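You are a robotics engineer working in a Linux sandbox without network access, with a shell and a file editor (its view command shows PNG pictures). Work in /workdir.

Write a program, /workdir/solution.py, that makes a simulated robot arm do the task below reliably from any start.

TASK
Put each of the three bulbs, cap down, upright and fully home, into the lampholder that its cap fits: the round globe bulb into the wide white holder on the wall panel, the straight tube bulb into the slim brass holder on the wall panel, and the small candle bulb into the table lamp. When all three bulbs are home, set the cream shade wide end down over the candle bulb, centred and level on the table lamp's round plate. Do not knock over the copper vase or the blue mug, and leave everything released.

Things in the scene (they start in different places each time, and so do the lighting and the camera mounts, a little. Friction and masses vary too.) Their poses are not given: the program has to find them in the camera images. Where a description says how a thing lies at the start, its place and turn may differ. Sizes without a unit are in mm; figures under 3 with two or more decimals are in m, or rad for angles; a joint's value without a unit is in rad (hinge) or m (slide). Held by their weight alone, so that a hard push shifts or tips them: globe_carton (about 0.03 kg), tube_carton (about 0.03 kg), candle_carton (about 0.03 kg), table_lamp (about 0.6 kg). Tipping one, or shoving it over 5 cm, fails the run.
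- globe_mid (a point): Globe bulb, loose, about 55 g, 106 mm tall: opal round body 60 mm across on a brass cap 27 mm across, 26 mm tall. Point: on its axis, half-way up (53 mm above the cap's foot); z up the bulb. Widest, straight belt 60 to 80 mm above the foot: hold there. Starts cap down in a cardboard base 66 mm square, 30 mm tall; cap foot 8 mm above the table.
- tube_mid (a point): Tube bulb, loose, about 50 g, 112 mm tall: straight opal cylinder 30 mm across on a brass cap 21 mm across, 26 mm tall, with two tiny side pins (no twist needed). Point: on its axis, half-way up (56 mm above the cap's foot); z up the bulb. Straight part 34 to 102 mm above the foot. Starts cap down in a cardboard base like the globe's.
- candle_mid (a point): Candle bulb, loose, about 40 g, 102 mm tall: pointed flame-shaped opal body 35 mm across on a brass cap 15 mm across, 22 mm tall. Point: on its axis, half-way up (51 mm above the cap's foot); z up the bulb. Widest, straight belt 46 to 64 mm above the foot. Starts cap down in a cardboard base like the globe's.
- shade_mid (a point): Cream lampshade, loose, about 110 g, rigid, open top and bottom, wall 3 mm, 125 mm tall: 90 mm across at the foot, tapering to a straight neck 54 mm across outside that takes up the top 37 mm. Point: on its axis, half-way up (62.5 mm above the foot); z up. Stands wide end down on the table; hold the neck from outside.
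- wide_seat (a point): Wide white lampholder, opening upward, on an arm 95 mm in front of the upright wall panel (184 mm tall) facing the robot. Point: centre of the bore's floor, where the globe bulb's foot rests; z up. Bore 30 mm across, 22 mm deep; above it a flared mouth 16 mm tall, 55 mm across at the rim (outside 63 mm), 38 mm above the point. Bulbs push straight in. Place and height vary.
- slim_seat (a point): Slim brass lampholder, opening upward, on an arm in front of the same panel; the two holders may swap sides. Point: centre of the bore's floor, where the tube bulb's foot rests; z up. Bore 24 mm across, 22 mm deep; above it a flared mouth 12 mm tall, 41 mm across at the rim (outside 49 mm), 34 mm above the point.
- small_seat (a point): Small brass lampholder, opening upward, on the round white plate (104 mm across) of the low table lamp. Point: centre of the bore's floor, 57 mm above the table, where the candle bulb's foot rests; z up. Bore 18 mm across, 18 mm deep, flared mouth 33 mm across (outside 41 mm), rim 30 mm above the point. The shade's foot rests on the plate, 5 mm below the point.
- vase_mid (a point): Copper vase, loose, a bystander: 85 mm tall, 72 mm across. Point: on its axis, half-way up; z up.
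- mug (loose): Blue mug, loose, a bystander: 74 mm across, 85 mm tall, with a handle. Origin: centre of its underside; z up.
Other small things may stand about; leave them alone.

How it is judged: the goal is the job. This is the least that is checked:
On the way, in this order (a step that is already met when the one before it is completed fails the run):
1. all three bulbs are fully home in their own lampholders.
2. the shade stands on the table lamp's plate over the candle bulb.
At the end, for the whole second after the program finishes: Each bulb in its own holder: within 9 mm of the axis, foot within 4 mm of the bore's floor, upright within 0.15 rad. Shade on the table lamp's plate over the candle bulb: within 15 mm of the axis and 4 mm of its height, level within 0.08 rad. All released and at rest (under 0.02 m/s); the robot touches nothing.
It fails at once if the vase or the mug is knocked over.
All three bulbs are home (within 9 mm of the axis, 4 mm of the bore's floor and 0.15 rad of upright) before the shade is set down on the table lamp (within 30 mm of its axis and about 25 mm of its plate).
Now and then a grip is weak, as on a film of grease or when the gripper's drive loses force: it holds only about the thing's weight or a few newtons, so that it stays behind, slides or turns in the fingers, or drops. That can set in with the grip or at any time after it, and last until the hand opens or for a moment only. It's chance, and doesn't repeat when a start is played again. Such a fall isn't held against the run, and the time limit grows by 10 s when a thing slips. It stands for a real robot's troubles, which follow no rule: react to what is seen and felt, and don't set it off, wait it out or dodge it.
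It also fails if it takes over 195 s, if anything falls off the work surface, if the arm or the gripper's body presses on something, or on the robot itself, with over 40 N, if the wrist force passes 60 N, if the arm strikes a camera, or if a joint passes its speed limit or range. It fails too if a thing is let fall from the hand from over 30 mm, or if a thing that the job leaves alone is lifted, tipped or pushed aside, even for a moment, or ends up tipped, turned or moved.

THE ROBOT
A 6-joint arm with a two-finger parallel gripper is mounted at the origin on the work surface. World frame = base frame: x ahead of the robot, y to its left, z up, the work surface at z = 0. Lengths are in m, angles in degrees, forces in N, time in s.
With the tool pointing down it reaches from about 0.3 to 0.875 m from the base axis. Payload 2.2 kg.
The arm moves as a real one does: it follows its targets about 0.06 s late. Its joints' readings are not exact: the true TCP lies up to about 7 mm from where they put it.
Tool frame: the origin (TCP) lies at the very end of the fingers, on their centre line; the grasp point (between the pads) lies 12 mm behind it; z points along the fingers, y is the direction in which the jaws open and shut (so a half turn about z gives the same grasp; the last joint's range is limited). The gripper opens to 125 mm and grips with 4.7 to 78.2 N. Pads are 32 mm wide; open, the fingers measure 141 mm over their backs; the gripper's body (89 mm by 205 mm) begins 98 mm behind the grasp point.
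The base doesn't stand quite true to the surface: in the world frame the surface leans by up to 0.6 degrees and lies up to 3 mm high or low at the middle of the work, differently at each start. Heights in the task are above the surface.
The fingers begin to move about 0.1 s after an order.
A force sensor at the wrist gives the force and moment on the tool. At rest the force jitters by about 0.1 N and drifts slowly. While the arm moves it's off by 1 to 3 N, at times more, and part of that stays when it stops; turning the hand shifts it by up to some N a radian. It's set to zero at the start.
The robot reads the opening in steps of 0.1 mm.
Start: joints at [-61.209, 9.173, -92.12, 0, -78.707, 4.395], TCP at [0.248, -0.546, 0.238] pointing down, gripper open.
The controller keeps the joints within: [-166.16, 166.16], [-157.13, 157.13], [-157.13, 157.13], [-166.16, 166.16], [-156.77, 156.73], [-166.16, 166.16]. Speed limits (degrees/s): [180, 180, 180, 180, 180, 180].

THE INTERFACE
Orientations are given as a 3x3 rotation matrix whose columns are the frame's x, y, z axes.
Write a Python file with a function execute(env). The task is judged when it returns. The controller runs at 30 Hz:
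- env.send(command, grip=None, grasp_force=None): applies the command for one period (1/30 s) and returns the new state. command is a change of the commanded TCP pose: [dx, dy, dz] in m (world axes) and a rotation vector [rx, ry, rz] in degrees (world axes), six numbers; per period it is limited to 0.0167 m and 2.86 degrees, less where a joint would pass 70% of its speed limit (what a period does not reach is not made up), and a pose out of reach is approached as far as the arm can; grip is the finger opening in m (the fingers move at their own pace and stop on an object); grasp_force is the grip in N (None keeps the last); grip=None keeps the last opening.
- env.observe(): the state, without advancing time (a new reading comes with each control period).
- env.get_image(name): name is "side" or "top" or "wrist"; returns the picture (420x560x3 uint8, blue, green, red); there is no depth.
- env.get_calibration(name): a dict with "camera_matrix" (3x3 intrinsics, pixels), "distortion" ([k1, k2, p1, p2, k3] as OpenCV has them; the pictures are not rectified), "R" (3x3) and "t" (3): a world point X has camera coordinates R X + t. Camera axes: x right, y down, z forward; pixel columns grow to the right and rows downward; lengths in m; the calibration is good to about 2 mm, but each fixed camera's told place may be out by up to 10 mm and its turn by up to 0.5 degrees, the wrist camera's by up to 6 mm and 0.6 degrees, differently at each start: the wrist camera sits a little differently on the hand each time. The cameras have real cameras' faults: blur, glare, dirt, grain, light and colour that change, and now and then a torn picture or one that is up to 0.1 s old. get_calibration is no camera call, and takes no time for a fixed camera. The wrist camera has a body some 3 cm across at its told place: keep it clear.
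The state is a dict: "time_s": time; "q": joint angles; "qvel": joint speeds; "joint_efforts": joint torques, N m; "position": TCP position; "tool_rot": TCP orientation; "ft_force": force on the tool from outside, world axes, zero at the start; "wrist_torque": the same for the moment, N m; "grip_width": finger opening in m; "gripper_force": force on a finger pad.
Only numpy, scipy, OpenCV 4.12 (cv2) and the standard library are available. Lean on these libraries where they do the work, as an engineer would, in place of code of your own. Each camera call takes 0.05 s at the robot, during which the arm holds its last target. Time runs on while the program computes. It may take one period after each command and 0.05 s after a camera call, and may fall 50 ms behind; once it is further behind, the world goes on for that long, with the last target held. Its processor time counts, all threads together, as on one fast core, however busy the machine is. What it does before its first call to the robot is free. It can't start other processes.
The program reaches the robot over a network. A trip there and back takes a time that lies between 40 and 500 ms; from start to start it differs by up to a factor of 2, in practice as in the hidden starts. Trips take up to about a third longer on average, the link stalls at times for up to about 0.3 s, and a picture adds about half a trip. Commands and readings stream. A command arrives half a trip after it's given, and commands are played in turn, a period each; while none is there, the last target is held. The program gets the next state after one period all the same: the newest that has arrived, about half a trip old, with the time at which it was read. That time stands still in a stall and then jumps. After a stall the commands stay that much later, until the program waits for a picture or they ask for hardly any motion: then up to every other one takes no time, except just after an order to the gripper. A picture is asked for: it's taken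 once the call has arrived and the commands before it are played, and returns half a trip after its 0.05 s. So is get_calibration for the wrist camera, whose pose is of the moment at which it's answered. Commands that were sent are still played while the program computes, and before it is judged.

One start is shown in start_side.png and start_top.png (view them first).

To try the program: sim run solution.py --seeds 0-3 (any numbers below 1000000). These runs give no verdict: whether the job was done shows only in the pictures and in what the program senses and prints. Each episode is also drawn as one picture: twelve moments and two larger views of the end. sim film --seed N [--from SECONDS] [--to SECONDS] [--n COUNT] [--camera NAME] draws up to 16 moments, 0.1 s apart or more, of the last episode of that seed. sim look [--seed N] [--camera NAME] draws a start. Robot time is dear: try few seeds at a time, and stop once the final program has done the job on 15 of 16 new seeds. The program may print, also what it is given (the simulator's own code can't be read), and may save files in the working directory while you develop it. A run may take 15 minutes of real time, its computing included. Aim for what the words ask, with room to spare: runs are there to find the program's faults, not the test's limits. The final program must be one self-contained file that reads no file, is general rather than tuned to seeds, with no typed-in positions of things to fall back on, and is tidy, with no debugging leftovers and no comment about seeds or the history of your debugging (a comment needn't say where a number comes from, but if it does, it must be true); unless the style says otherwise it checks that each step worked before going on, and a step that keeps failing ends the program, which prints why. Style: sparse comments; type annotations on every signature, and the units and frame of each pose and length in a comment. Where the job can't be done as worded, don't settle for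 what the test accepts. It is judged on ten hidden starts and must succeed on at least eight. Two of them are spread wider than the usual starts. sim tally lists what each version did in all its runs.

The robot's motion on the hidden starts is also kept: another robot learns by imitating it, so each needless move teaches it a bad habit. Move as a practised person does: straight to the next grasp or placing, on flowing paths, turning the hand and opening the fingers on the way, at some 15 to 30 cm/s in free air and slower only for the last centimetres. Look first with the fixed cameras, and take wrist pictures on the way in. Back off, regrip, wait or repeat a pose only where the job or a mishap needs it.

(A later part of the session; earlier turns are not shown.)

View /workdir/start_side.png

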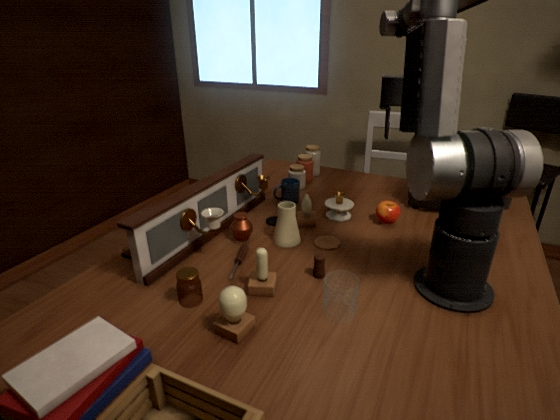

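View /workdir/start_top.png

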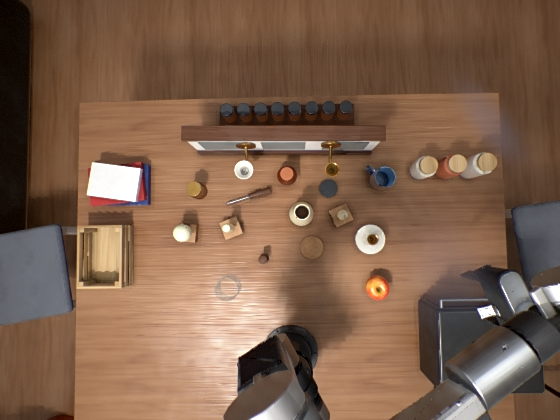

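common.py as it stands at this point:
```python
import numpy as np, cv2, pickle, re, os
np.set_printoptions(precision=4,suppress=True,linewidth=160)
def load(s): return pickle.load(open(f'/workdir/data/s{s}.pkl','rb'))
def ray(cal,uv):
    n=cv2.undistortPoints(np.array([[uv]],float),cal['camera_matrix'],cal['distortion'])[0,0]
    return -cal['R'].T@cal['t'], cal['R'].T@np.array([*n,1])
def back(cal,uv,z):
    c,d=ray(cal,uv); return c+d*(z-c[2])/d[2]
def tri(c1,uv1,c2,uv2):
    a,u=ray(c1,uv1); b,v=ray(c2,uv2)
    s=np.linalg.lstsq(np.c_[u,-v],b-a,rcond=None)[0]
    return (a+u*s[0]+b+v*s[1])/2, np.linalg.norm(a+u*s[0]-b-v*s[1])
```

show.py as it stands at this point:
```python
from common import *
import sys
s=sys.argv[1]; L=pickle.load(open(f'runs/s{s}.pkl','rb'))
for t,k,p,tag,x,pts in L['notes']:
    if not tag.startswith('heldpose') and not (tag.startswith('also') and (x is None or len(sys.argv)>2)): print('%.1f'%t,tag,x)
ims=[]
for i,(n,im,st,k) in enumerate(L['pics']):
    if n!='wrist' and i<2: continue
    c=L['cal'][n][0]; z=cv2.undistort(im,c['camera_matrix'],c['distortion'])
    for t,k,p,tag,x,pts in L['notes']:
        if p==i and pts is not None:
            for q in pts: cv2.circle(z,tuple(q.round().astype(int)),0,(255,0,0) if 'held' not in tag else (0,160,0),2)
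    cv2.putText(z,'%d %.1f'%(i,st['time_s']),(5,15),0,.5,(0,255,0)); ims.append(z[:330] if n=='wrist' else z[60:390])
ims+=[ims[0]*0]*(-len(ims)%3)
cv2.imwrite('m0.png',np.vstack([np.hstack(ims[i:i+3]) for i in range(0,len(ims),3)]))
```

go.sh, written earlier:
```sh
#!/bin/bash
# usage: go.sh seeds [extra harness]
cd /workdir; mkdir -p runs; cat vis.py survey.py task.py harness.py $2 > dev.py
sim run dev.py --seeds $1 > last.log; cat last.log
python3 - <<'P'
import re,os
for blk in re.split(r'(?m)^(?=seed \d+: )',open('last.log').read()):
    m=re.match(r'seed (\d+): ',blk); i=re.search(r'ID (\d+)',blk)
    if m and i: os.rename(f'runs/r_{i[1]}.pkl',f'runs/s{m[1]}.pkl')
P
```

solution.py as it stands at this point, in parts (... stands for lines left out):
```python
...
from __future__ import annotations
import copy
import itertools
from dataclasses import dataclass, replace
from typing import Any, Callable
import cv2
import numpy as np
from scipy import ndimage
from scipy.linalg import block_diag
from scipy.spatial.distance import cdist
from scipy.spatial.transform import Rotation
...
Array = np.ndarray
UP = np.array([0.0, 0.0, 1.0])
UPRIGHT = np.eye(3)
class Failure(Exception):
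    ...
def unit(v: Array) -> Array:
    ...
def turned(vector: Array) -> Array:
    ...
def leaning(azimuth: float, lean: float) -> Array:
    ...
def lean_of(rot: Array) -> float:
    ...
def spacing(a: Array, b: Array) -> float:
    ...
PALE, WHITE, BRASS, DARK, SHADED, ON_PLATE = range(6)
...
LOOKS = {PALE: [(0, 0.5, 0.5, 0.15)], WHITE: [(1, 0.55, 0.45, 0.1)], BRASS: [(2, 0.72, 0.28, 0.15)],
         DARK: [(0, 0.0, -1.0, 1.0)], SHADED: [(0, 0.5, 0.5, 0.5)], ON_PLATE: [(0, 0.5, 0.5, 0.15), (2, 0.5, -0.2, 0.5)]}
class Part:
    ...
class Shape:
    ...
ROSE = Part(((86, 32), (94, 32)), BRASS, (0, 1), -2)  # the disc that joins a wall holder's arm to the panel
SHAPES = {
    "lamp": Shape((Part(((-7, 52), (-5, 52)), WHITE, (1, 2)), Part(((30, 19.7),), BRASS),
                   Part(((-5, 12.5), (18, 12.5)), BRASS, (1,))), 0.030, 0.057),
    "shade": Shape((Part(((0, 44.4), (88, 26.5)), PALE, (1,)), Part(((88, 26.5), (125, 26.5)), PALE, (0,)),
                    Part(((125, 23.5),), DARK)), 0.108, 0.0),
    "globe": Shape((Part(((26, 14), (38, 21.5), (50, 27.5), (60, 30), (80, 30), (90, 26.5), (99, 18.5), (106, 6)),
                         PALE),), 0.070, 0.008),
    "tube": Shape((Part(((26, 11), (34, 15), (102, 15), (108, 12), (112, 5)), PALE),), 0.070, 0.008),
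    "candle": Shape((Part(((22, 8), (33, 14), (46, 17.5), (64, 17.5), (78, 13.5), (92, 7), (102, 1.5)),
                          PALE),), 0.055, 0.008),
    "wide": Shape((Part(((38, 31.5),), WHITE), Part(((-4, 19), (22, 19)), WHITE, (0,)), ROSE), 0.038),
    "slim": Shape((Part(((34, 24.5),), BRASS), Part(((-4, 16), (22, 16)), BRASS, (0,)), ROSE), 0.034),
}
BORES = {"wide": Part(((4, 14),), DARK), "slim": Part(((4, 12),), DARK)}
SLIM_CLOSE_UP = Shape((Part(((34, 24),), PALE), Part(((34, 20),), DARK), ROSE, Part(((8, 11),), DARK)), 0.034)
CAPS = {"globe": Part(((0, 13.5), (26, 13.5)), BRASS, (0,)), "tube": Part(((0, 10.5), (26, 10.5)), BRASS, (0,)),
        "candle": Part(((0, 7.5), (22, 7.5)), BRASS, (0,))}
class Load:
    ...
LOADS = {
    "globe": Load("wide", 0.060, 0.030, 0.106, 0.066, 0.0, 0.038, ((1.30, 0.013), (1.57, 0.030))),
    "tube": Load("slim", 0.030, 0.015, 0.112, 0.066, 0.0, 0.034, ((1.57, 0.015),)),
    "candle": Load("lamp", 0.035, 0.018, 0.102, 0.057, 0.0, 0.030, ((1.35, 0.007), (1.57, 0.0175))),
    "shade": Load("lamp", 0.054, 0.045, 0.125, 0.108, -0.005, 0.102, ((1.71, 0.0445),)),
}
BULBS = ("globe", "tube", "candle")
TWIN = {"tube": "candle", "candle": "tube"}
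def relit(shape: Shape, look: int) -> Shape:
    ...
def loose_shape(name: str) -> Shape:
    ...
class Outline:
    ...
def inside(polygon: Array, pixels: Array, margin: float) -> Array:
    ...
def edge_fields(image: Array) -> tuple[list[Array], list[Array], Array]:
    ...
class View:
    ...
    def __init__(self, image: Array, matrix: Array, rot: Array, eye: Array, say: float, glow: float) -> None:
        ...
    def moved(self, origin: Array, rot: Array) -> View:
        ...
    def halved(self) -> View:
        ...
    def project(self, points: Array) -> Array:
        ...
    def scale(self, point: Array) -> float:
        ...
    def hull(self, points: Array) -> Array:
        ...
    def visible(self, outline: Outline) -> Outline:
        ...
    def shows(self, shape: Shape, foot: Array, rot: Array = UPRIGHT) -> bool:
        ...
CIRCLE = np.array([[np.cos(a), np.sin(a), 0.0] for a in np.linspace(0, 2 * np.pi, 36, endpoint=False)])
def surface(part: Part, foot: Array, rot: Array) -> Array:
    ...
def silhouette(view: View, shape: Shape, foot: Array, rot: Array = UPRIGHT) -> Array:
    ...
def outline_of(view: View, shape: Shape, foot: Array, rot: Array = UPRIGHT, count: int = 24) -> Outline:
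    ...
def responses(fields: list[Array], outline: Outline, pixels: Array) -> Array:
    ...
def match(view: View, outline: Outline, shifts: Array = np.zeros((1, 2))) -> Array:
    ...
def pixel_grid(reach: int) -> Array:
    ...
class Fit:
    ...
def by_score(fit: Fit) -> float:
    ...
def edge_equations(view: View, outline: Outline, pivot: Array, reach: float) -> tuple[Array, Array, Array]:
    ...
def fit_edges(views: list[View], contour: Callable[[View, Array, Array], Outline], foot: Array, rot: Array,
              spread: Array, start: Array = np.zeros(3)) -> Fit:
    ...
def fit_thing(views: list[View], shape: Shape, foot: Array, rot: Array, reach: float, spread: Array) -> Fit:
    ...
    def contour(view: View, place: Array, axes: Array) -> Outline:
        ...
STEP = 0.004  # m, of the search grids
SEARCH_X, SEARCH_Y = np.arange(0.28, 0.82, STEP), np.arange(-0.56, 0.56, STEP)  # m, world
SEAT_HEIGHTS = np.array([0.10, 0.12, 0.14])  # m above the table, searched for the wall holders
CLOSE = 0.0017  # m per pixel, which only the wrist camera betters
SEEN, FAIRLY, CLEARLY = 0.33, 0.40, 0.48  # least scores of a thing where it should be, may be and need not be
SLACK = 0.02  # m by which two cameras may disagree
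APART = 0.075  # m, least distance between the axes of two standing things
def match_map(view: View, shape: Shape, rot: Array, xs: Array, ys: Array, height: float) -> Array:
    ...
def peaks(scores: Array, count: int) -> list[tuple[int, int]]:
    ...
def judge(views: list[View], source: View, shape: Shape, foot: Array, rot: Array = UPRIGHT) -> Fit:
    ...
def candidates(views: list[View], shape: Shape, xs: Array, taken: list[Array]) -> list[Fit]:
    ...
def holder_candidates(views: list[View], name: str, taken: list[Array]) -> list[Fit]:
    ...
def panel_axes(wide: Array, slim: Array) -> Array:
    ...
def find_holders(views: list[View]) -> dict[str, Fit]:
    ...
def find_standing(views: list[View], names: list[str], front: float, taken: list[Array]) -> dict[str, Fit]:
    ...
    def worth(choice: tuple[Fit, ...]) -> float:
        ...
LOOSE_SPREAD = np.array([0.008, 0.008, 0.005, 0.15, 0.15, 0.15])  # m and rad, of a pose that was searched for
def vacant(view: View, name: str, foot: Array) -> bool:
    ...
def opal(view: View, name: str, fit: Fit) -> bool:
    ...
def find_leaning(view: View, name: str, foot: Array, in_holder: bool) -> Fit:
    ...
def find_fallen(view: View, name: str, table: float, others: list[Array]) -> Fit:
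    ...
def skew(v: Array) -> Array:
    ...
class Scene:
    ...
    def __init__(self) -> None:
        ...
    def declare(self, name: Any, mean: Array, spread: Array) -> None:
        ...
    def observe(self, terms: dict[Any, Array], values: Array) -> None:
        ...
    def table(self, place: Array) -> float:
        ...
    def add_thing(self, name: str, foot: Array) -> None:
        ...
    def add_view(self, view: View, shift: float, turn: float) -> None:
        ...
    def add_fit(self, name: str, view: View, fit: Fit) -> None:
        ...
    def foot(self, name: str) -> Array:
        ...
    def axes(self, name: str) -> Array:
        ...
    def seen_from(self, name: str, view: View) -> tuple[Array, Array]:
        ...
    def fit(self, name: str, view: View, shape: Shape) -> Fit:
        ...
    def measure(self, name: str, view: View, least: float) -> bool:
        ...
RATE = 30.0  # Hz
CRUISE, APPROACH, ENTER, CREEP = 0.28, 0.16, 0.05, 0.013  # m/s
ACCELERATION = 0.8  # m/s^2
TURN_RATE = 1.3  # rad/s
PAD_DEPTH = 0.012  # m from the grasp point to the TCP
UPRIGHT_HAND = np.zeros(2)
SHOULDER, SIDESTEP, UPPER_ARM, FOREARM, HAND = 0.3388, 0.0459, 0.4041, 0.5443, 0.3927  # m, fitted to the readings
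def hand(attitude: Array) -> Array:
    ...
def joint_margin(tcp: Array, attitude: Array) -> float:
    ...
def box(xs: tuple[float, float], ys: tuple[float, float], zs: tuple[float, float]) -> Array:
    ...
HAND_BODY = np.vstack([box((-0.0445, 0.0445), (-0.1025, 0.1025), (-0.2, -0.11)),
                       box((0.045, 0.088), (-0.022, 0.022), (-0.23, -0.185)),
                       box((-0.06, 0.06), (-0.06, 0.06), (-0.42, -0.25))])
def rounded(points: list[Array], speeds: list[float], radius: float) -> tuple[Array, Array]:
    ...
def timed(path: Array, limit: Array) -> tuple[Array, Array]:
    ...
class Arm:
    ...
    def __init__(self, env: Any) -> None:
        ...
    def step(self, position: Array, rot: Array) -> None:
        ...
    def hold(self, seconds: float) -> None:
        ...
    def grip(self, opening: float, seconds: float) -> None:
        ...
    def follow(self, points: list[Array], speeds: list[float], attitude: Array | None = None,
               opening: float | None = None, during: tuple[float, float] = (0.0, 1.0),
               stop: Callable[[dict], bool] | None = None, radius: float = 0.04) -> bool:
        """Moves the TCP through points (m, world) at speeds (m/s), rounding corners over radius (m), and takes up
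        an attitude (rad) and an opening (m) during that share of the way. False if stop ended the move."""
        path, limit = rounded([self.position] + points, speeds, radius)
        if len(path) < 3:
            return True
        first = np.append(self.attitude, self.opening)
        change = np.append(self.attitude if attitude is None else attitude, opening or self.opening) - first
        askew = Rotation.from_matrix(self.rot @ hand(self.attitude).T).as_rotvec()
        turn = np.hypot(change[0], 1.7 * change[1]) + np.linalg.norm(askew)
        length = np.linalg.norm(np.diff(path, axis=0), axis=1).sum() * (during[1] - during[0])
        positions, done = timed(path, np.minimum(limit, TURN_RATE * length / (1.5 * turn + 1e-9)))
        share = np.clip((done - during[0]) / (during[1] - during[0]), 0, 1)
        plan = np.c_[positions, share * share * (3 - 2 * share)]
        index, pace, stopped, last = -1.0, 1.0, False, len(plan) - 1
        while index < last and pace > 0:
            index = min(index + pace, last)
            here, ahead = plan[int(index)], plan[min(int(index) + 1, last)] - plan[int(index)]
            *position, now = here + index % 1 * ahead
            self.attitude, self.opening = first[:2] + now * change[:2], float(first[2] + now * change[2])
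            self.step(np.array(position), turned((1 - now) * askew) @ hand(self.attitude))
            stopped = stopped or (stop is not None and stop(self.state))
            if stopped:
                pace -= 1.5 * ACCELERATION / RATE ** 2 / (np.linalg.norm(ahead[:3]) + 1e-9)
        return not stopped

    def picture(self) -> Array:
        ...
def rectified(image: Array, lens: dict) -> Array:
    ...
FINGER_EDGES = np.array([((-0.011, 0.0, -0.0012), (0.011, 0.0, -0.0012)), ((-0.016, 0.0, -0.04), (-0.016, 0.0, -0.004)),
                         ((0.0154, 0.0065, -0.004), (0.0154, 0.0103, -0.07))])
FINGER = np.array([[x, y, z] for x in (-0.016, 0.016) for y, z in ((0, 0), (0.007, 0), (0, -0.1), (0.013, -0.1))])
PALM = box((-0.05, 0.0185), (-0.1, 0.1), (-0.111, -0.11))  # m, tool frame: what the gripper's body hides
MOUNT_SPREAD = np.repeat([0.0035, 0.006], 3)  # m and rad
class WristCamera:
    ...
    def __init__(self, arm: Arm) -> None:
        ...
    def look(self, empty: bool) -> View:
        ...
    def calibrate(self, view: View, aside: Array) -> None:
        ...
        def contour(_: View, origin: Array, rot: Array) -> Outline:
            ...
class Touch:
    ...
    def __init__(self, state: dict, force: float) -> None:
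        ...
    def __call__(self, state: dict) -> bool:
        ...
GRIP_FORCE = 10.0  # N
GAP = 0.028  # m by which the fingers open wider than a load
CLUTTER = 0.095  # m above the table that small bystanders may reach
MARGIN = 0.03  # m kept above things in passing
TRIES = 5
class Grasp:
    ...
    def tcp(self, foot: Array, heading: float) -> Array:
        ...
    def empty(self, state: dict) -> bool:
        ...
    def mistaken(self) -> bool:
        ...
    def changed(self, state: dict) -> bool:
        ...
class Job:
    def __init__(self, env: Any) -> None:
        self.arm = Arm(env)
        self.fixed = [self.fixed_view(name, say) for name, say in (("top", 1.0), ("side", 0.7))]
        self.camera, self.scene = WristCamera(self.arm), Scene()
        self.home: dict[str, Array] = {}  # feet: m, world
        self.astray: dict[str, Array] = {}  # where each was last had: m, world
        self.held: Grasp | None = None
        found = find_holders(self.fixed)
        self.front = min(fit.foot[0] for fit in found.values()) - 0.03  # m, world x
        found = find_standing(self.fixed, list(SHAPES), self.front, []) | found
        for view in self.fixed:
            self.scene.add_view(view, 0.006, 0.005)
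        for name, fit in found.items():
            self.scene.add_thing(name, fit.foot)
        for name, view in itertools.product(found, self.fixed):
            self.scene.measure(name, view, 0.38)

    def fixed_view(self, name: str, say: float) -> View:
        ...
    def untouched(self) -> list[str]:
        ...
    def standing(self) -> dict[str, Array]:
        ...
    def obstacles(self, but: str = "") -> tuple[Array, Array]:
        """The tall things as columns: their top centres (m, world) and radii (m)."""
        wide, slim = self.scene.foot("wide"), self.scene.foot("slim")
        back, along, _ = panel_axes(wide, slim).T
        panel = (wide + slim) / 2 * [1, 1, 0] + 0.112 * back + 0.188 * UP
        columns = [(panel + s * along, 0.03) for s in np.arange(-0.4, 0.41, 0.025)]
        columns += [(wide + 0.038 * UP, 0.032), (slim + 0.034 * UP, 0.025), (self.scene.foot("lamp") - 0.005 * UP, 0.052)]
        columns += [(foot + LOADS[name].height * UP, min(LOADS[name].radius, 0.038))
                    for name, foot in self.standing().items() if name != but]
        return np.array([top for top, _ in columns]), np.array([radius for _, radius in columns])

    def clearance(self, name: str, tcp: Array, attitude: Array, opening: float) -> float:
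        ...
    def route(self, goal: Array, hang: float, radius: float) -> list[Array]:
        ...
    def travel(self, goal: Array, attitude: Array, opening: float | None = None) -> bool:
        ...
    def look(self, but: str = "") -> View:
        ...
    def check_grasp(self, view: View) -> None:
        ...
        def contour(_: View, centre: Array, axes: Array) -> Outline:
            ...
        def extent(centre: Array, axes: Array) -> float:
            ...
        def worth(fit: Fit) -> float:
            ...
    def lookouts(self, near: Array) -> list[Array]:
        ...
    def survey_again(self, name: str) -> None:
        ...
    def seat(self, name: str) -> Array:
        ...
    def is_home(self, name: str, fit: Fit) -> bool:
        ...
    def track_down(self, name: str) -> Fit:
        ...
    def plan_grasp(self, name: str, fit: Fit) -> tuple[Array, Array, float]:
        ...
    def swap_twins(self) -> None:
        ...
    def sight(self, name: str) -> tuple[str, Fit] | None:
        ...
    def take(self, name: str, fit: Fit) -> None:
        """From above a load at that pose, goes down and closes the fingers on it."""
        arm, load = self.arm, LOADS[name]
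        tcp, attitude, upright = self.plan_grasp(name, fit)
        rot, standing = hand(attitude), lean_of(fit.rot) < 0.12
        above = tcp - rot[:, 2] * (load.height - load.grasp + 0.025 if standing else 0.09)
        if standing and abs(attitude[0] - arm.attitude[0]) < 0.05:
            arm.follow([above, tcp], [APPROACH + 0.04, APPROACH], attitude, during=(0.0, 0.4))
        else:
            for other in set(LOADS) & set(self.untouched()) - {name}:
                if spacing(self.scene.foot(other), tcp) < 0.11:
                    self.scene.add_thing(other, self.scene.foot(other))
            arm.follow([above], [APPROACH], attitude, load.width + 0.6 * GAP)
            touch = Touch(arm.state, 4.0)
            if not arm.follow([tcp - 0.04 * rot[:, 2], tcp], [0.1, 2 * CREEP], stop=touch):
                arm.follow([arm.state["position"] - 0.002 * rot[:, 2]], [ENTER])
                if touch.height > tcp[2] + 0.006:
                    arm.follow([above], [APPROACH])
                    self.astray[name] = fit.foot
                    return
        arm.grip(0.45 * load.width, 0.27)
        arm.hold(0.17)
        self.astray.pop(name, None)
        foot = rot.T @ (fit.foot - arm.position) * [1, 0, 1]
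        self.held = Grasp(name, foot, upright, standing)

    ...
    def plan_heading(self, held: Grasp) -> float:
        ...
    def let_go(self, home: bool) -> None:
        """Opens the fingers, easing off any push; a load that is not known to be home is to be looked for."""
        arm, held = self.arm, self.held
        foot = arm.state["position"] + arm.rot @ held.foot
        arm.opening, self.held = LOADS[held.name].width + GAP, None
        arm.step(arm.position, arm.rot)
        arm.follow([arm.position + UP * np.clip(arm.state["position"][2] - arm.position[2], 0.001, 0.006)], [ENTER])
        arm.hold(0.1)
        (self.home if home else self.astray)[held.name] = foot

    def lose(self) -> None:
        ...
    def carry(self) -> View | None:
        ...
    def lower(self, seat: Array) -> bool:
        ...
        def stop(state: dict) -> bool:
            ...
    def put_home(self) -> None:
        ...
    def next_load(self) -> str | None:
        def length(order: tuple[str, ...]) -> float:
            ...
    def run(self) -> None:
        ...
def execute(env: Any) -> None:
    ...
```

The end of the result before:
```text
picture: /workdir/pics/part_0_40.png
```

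```bash
cd /workdir && python3 - <<'P'
from common import *
L=pickle.load(open('runs/s40.pkl','rb'))
for P,g,s in L['ticks']:
    if np.linalg.norm(s['ft_force'])>22 or np.abs(s['qvel']).max()>110: print('%.2f'%s['time_s'],(s['position']*1000).round(),s['ft_force'].round(),s['q'].round(),np.abs(s['qvel']).max().round())
P
```

View /workdir/pics/part_0_40.png

```text
30.46 [464. 135. 223.] [-1.  1. -1.] [  21.  -34. -134.    0.  -54.   -1.] 118.0
30.50 [463. 140. 223.] [-0. -1. -1.] [  24.  -35. -135.   -2.  -53.    4.] 123.0
30.53 [462. 145. 223.] [-0. -1. -2.] [  25.  -36. -137.   -4.  -52.    8.] 125.0
30.57 [462. 149. 223.] [-1.  0. -1.] [  27.  -37. -138.   -6.  -51.   12.] 126.0
30.59 [462. 152. 223.] [-0. -0. -2.] [  28.  -38. -138.   -8.  -51.   16.] 126.0
30.62 [462. 156. 223.] [-0. -1. -1.] [  30.  -38. -139.  -10.  -50.   20.] 126.0
30.65 [462. 159. 223.] [-0. -0. -1.] [  32.  -39. -140.  -12.  -50.   23.] 126.0
30.67 [462. 161. 223.] [-0. -0. -1.] [  32.  -39. -140.  -13.  -49.   25.] 126.0
30.70 [462. 165. 224.] [-0. -1. -1.] [  34.  -39. -141.  -15.  -49.   29.] 126.0
30.76 [462. 171. 224.] [-1. -1. -1.] [  37.  -39. -142.  -20.  -49.   37.] 126.0
30.79 [462. 175. 224.] [-1. -0. -1.] [  39.  -39. -143.  -22.  -49.   41.] 126.0
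30.83 [462. 179. 224.] [-1. -1. -1.] [  41.  -39. -143.  -25.  -49.   46.] 126.0
30.87 [462. 183. 224.] [-0. -1. -1.] [  42.  -39. -144.  -28.  -49.   50.] 126.0
30.90 [462. 188. 225.] [-0. -1. -0.] [  44.  -39. -144.  -30.  -49.   54.] 126.0
30.93 [462. 192. 225.] [-1. -1. -1.] [  46.  -38. -144.  -33.  -49.   59.] 126.0
30.97 [462. 196. 225.] [-1. -1. -1.] [  47.  -37. -144.  -35.  -50.   63.] 126.0
31.00 [462. 200. 225.] [-1. -0. -0.] [  49.  -36. -145.  -37.  -50.   67.] 124.0
31.03 [462. 204. 225.] [-1. -0. -1.] [  51.  -35. -145.  -40.  -51.   71.] 120.0
31.07 [462. 209. 225.] [-0.  0.  1.] [  52.  -34. -144.  -42.  -51.   75.] 114.0
31.08 [461. 211. 224.] [-1. -0.  1.] [  53.  -34. -144.  -43.  -52.   77.] 112.0
62.17 [ 243. -285.   73.] [-5.  3. 21.] [ -43.  -31. -146.   -0.  -53.   -1.] 5.0
62.21 [ 243. -286.   73.] [-6.  4. 25.] [ -43.  -31. -146.   -0.  -52.   -1.] 5.0
62.28 [ 244. -288.   73.] [-6.  5. 32.] [ -43.  -30. -146.   -0.  -52.   -1.] 5.0
62.31 [ 245. -289.   73.] [-7.  5. 34.] [ -43.  -30. -146.   -0.  -52.   -1.] 5.0
62.33 [ 245. -289.   73.] [-8.  5. 37.] [ -43.  -30. -146.   -0.  -52.   -1.] 5.0
62.37 [ 246. -290.   72.] [-8.  6. 40.] [ -43.  -30. -145.   -0.  -52.   -1.] 5.0
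62.41 [ 246. -291.   72.] [-8.  6. 44.] [ -43.  -30. -145.   -0.  -51.   -1.] 6.0
62.44 [ 247. -292.   72.] [-8.  7. 46.] [ -43.  -30. -145.   -0.  -51.   -1.] 6.0
62.48 [ 248. -292.   72.] [-8.  7. 47.] [ -43.  -30. -145.   -0.  -51.   -1.] 6.0
62.50 [ 248. -293.   72.] [-8.  6. 47.] [ -43.  -30. -145.   -0.  -51.   -1.] 7.0
62.53 [ 249. -293.   71.] [-2.  1. 28.] [ -43.  -29. -145.   -0.  -51.   -1.] 9.0
84.11 [ 267. -310.   80.] [ 0. -5. 22.] [ -44.   11. -110.    1.  -79.    4.] 2.0
84.14 [ 267. -311.   80.] [ 0. -6. 24.] [ -44.   11. -110.    1.  -78.    4.] 2.0
84.17 [ 267. -311.   80.] [ 0. -6. 27.] [ -44.   11. -110.    1.  -78.    4.] 2.0
84.21 [ 267. -311.   80.] [ 0. -7. 30.] [ -44.   11. -110.    1.  -78.    4.] 2.0
84.22 [ 266. -312.   79.] [ 0. -7. 31.] [ -44.   11. -110.    1.  -78.    4.] 2.0
84.26 [ 266. -312.   79.] [-0. -8. 34.] [ -44.   11. -110.    1.  -78.    4.] 2.0
84.29 [ 266. -312.   79.] [-0. -9. 36.] [ -44.   11. -110.    1.  -78.    4.] 2.0
84.33 [ 266. -313.   79.] [-1. -9. 39.] [ -44.   11. -110.    1.  -78.    4.] 2.0
84.36 [ 265. -313.   79.] [ -1. -10.  41.] [ -44.   11. -110.    1.  -78.    4.] 2.0
84.39 [ 265. -314.   78.] [ -1. -10.  44.] [ -44.   11. -110.    1.  -78.    4.] 2.0
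84.42 [ 265. -314.   78.] [ -2. -11.  45.] [ -44.   11. -110.    1.  -78.    4.] 2.0
84.45 [ 265. -314.   78.] [ -2. -11.  44.] [ -44.   11. -110.    1.  -78.    4.] 0.0
84.50 [ 265. -314.   78.] [ -2. -11.  44.] [ -44.   11. -110.    1.  -78.    4.] 0.0
84.53 [ 265. -314.   78.] [ -2. -11.  42.] [ -44.   11. -110.    1.  -78.    4.] 2.0
84.56 [ 265. -314.   78.] [ -2. -10.  38.] [ -44.   11. -110.    1.  -78.    4.] 2.0
84.58 [ 265. -314.   79.] [-1. -9. 36.] [ -44.   11. -110.    1.  -78.    4.] 2.0
84.61 [ 265. -313.   79.] [-1. -8. 31.] [ -44.   11. -110.    1.  -78.    4.] 3.0
84.65 [ 266. -312.   79.] [-1. -6. 24.] [ -44.   11. -110.    1.  -78.    4.] 4.0
```

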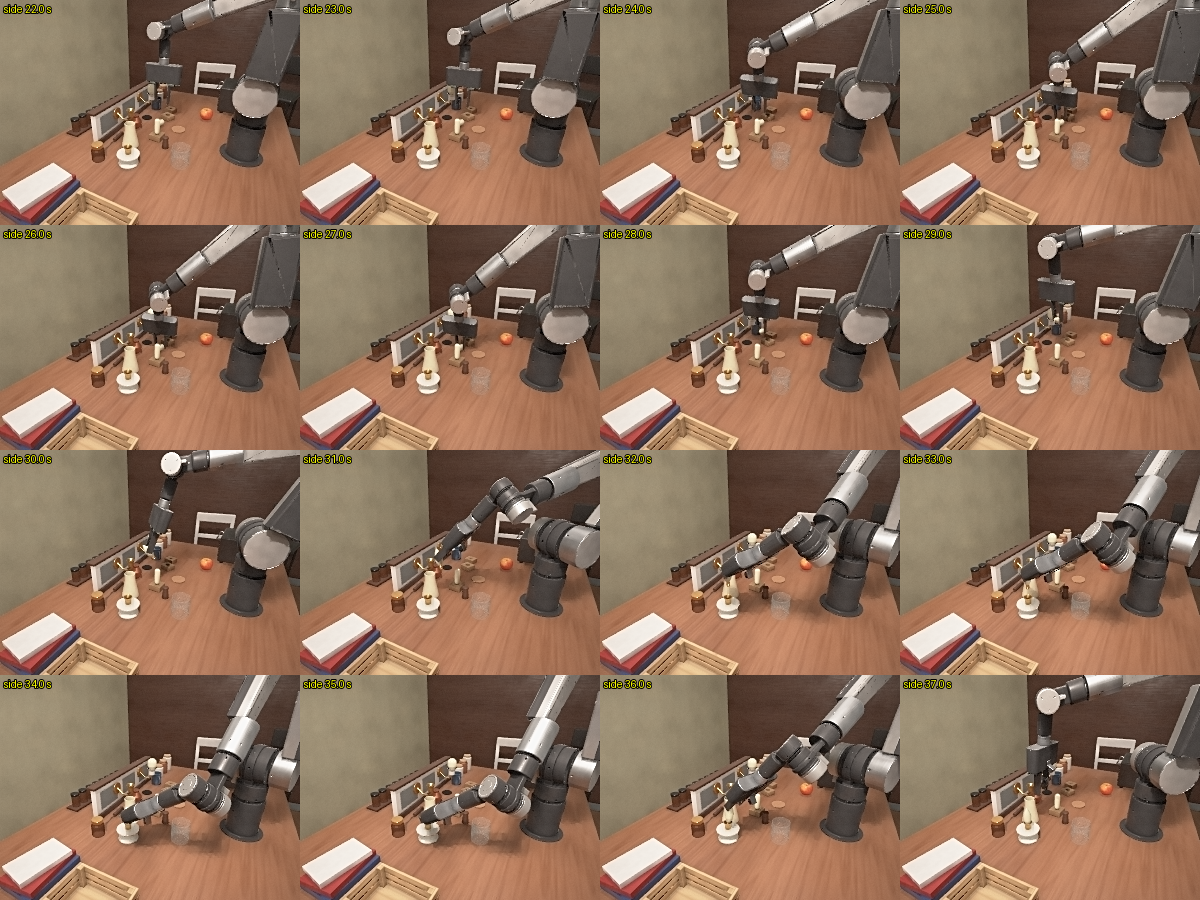

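```bash
cd /workdir && export OMP_NUM_THREADS=1 OPENBLAS_NUM_THREADS=1; python3 - <<'P'
s=open('solution.py').read()
def rep(a,b):
    global s
    assert s.count(a)==1,(s.count(a),a); s=s.replace(a,b)
rep("np.hypot(change[0], 1.7 * change[1])","np.hypot(change[0], 2.4 * change[1])")
rep('''            if not arm.follow([tcp - 0.04 * rot[:, 2], tcp], [0.1, 2 * CREEP], stop=touch):''','''            if not arm.follow([tcp - 0.07 * rot[:, 2], tcp], [0.1, 2.3 * CREEP], stop=touch):''')
rep('''        self.held: Grasp | None = None
''','''        self.released: dict[str, Array] = {}  # the foot of the load last let go: m, world
        self.held: Grasp | None = None
''')
rep('''                    for name, foot in self.standing().items() if name != but]''','''                    for name, foot in (self.standing() | self.released).items() if name != but]''')
rep('''        (self.home if home else self.astray)[held.name] = foot
''','''        (self.home if home else self.astray)[held.name] = foot
        self.released = {held.name: foot}
''')
rep('''        self.held = Grasp(name, foot, upright, standing)
''','''        self.held, self.released = Grasp(name, foot, upright, standing), {}
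''')
open('solution.py','w').write(s)
P
echo '{"tube":[0.045,10],"candle":[0.045,10],"globe":[0.045,10],"shade":[0.07,10]}' > plan.json; ./go.sh 41 inject.py; python3 show.py 41 q
```

View /workdir/m0.png

```text
seed 41: ran (96.69 s, 11.62 s of it while the program computed)
  peaks (forces smoothed over 0.04 s; joint_speed as a share of its limit): {'wrist_N': 22.55, 'joint_speed': 0.38}
  printed:
    The globe slipped out of the fingers.
    The tube slipped out of the fingers.
    The candle slipped out of the fingers.
    The shade slipped out of the fingers.
    Done: three bulbs home, shade on the lamp.
    ID 16862884
seed 41 drawn, picture: /workdir/pics/film_56_41.png
1 run
0.0 survey {'lamp': [447.0, 294.0, 56.0], 'shade': [448.0, 38.0, 0.0], 'globe': [441.0, -313.0, 10.0], 'tube': [477.0, -133.0, 9.0], 'candle': [454.0, 153.0, 8.0], 'wide': [646.0, 71.0, 115.0], 'slim': [658.0, -149.0, 122.0]}
4.2 sight globe ('globe', '[ 440.5 -305.9   10.8] lean 0.0 az 0 score 0.82')
6.5 take globe ((array([ 0.,  0., 54.]), 0), array([0., 0.]))
6.9 INJECT globe
9.4 fallen [ 608.8 -524.    15.7] lean 74.3 az 16 score 0.55
9.4 leaning [ 441.  -306.3   10.7] lean 0.0 az 0 score 0.00
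9.4 leaning [645.2  74.3 115.4] lean 0.0 az 0 score 0.00
19.8 fallen [ 423.3 -268.    14.1] lean 69.1 az -89 score 0.76
19.8 leaning [ 441.  -306.3   10.7] lean 0.0 az 0 score 0.00
19.8 leaning [645.2  74.3 115.4] lean 0.0 az 0 score 0.00
27.4 fallen [ 401.1 -380.9   11.7] lean 62.1 az 53 score 0.59
27.4 leaning [ 439.6 -304.     9.8] lean 0.3 az 57 score 0.79
27.4 leaning [645.2  74.3 115.4] lean 0.0 az 0 score 0.00
31.1 tracked globe [ 438.  -302.9   11.9] lean 1.5 az 24 score 0.81
33.3 take globe ((array([-1.6,  0. , 54. ]), 0), array([0., 0.]))
35.6 held ('globe', array([-1.6,  0. , 54. ]), np.float64(0.0), True, False, 0.0598)
39.2 LOWER globe seat [647.3  72.5 113.2] contact 3.1 lat [-0.23 -0.07] att [0. 0.] -> True home True
41.1 sight tube ('tube', '[ 474.6 -127.4    8.9] lean 0.0 az 0 score 0.72')
43.4 take tube ((array([ 0.,  0., 54.]), 0), array([0., 0.]))
43.8 INJECT tube
45.8 fallen [ 362.6 -306.2   16.1] lean 87.8 az 16 score 0.55
45.8 leaning [ 474.8 -127.5    8.7] lean 0.3 az -75 score 0.74
45.8 leaning [ 660.  -142.8  122.4] lean 0.0 az 0 score 0.00
49.5 tracked tube [ 473.7 -126.8    3.2] lean 0.6 az -153 score 0.72
51.8 take tube ((array([ 0.6, -0. , 54. ]), 0), array([0., 0.]))
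53.3 held ('tube', array([ 0.6, -0. , 54. ]), np.float64(0.0), True, False, 0.029536)
57.3 LOWER tube seat [ 659.6 -144.4  121.3] contact -2.8 lat [0.02 0.01] att [0. 0.] -> True home True
59.6 sight candle ('candle', '[451.5 152.3   6.4] lean 0.0 az 0 score 0.71')
61.8 take candle ((array([ 0.,  0., 45.]), 0), array([0., 0.]))
62.2 INJECT candle
65.3 fallen [412.5 100.2   4.8] lean 76.1 az 48 score 0.43
65.3 leaning [451.4 153.8   7. ] lean 0.5 az 37 score 0.69
65.3 leaning [444.5 292.5  53.1] lean 0.0 az 0 score 0.00
68.6 tracked candle [452.4 152.5   4.5] lean 1.2 az 143 score 0.71
71.0 take candle ((array([ 1.,  0., 45.]), 0), array([0., 0.]))
72.3 held ('candle', array([ 1.,  0., 45.]), np.float64(0.0), True, False, 0.034943999999999996)
76.2 LOWER candle seat [445.2 291.2  52.5] contact -0.6 lat [ 0.14 -0.38] att [0. 0.] -> True home True
77.9 sight shade ('shade', '[447.   38.9  -0.5] lean 0.0 az 0 score 0.80')
79.9 take shade ((array([ 0.,  0., 96.]), 0), array([0., 0.]))
80.4 INJECT shade
82.4 fallen [450.7   8.5  -1.4] lean 1.1 az 51 score 0.83
82.4 leaning [452.9  39.5  -0.6] lean 0.7 az -3 score 0.12
82.4 leaning [443.6 283.6  47. ] lean 0.8 az -96 score 0.23
85.9 tracked shade [450.6   9.4   1.1] lean 1.0 az 59 score 0.80
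88.2 take shade ((array([-0.9,  0. , 96. ]), 0), array([0., 0.]))
90.0 held ('shade', array([-0.9,  0. , 96. ]), np.float64(0.0), True, False, 0.054183999999999996)
94.2 LOWER shade seat [444.6 292.5  47.8] contact 1.9 lat [-0. -0.] att [0. 0.] -> True home True
```

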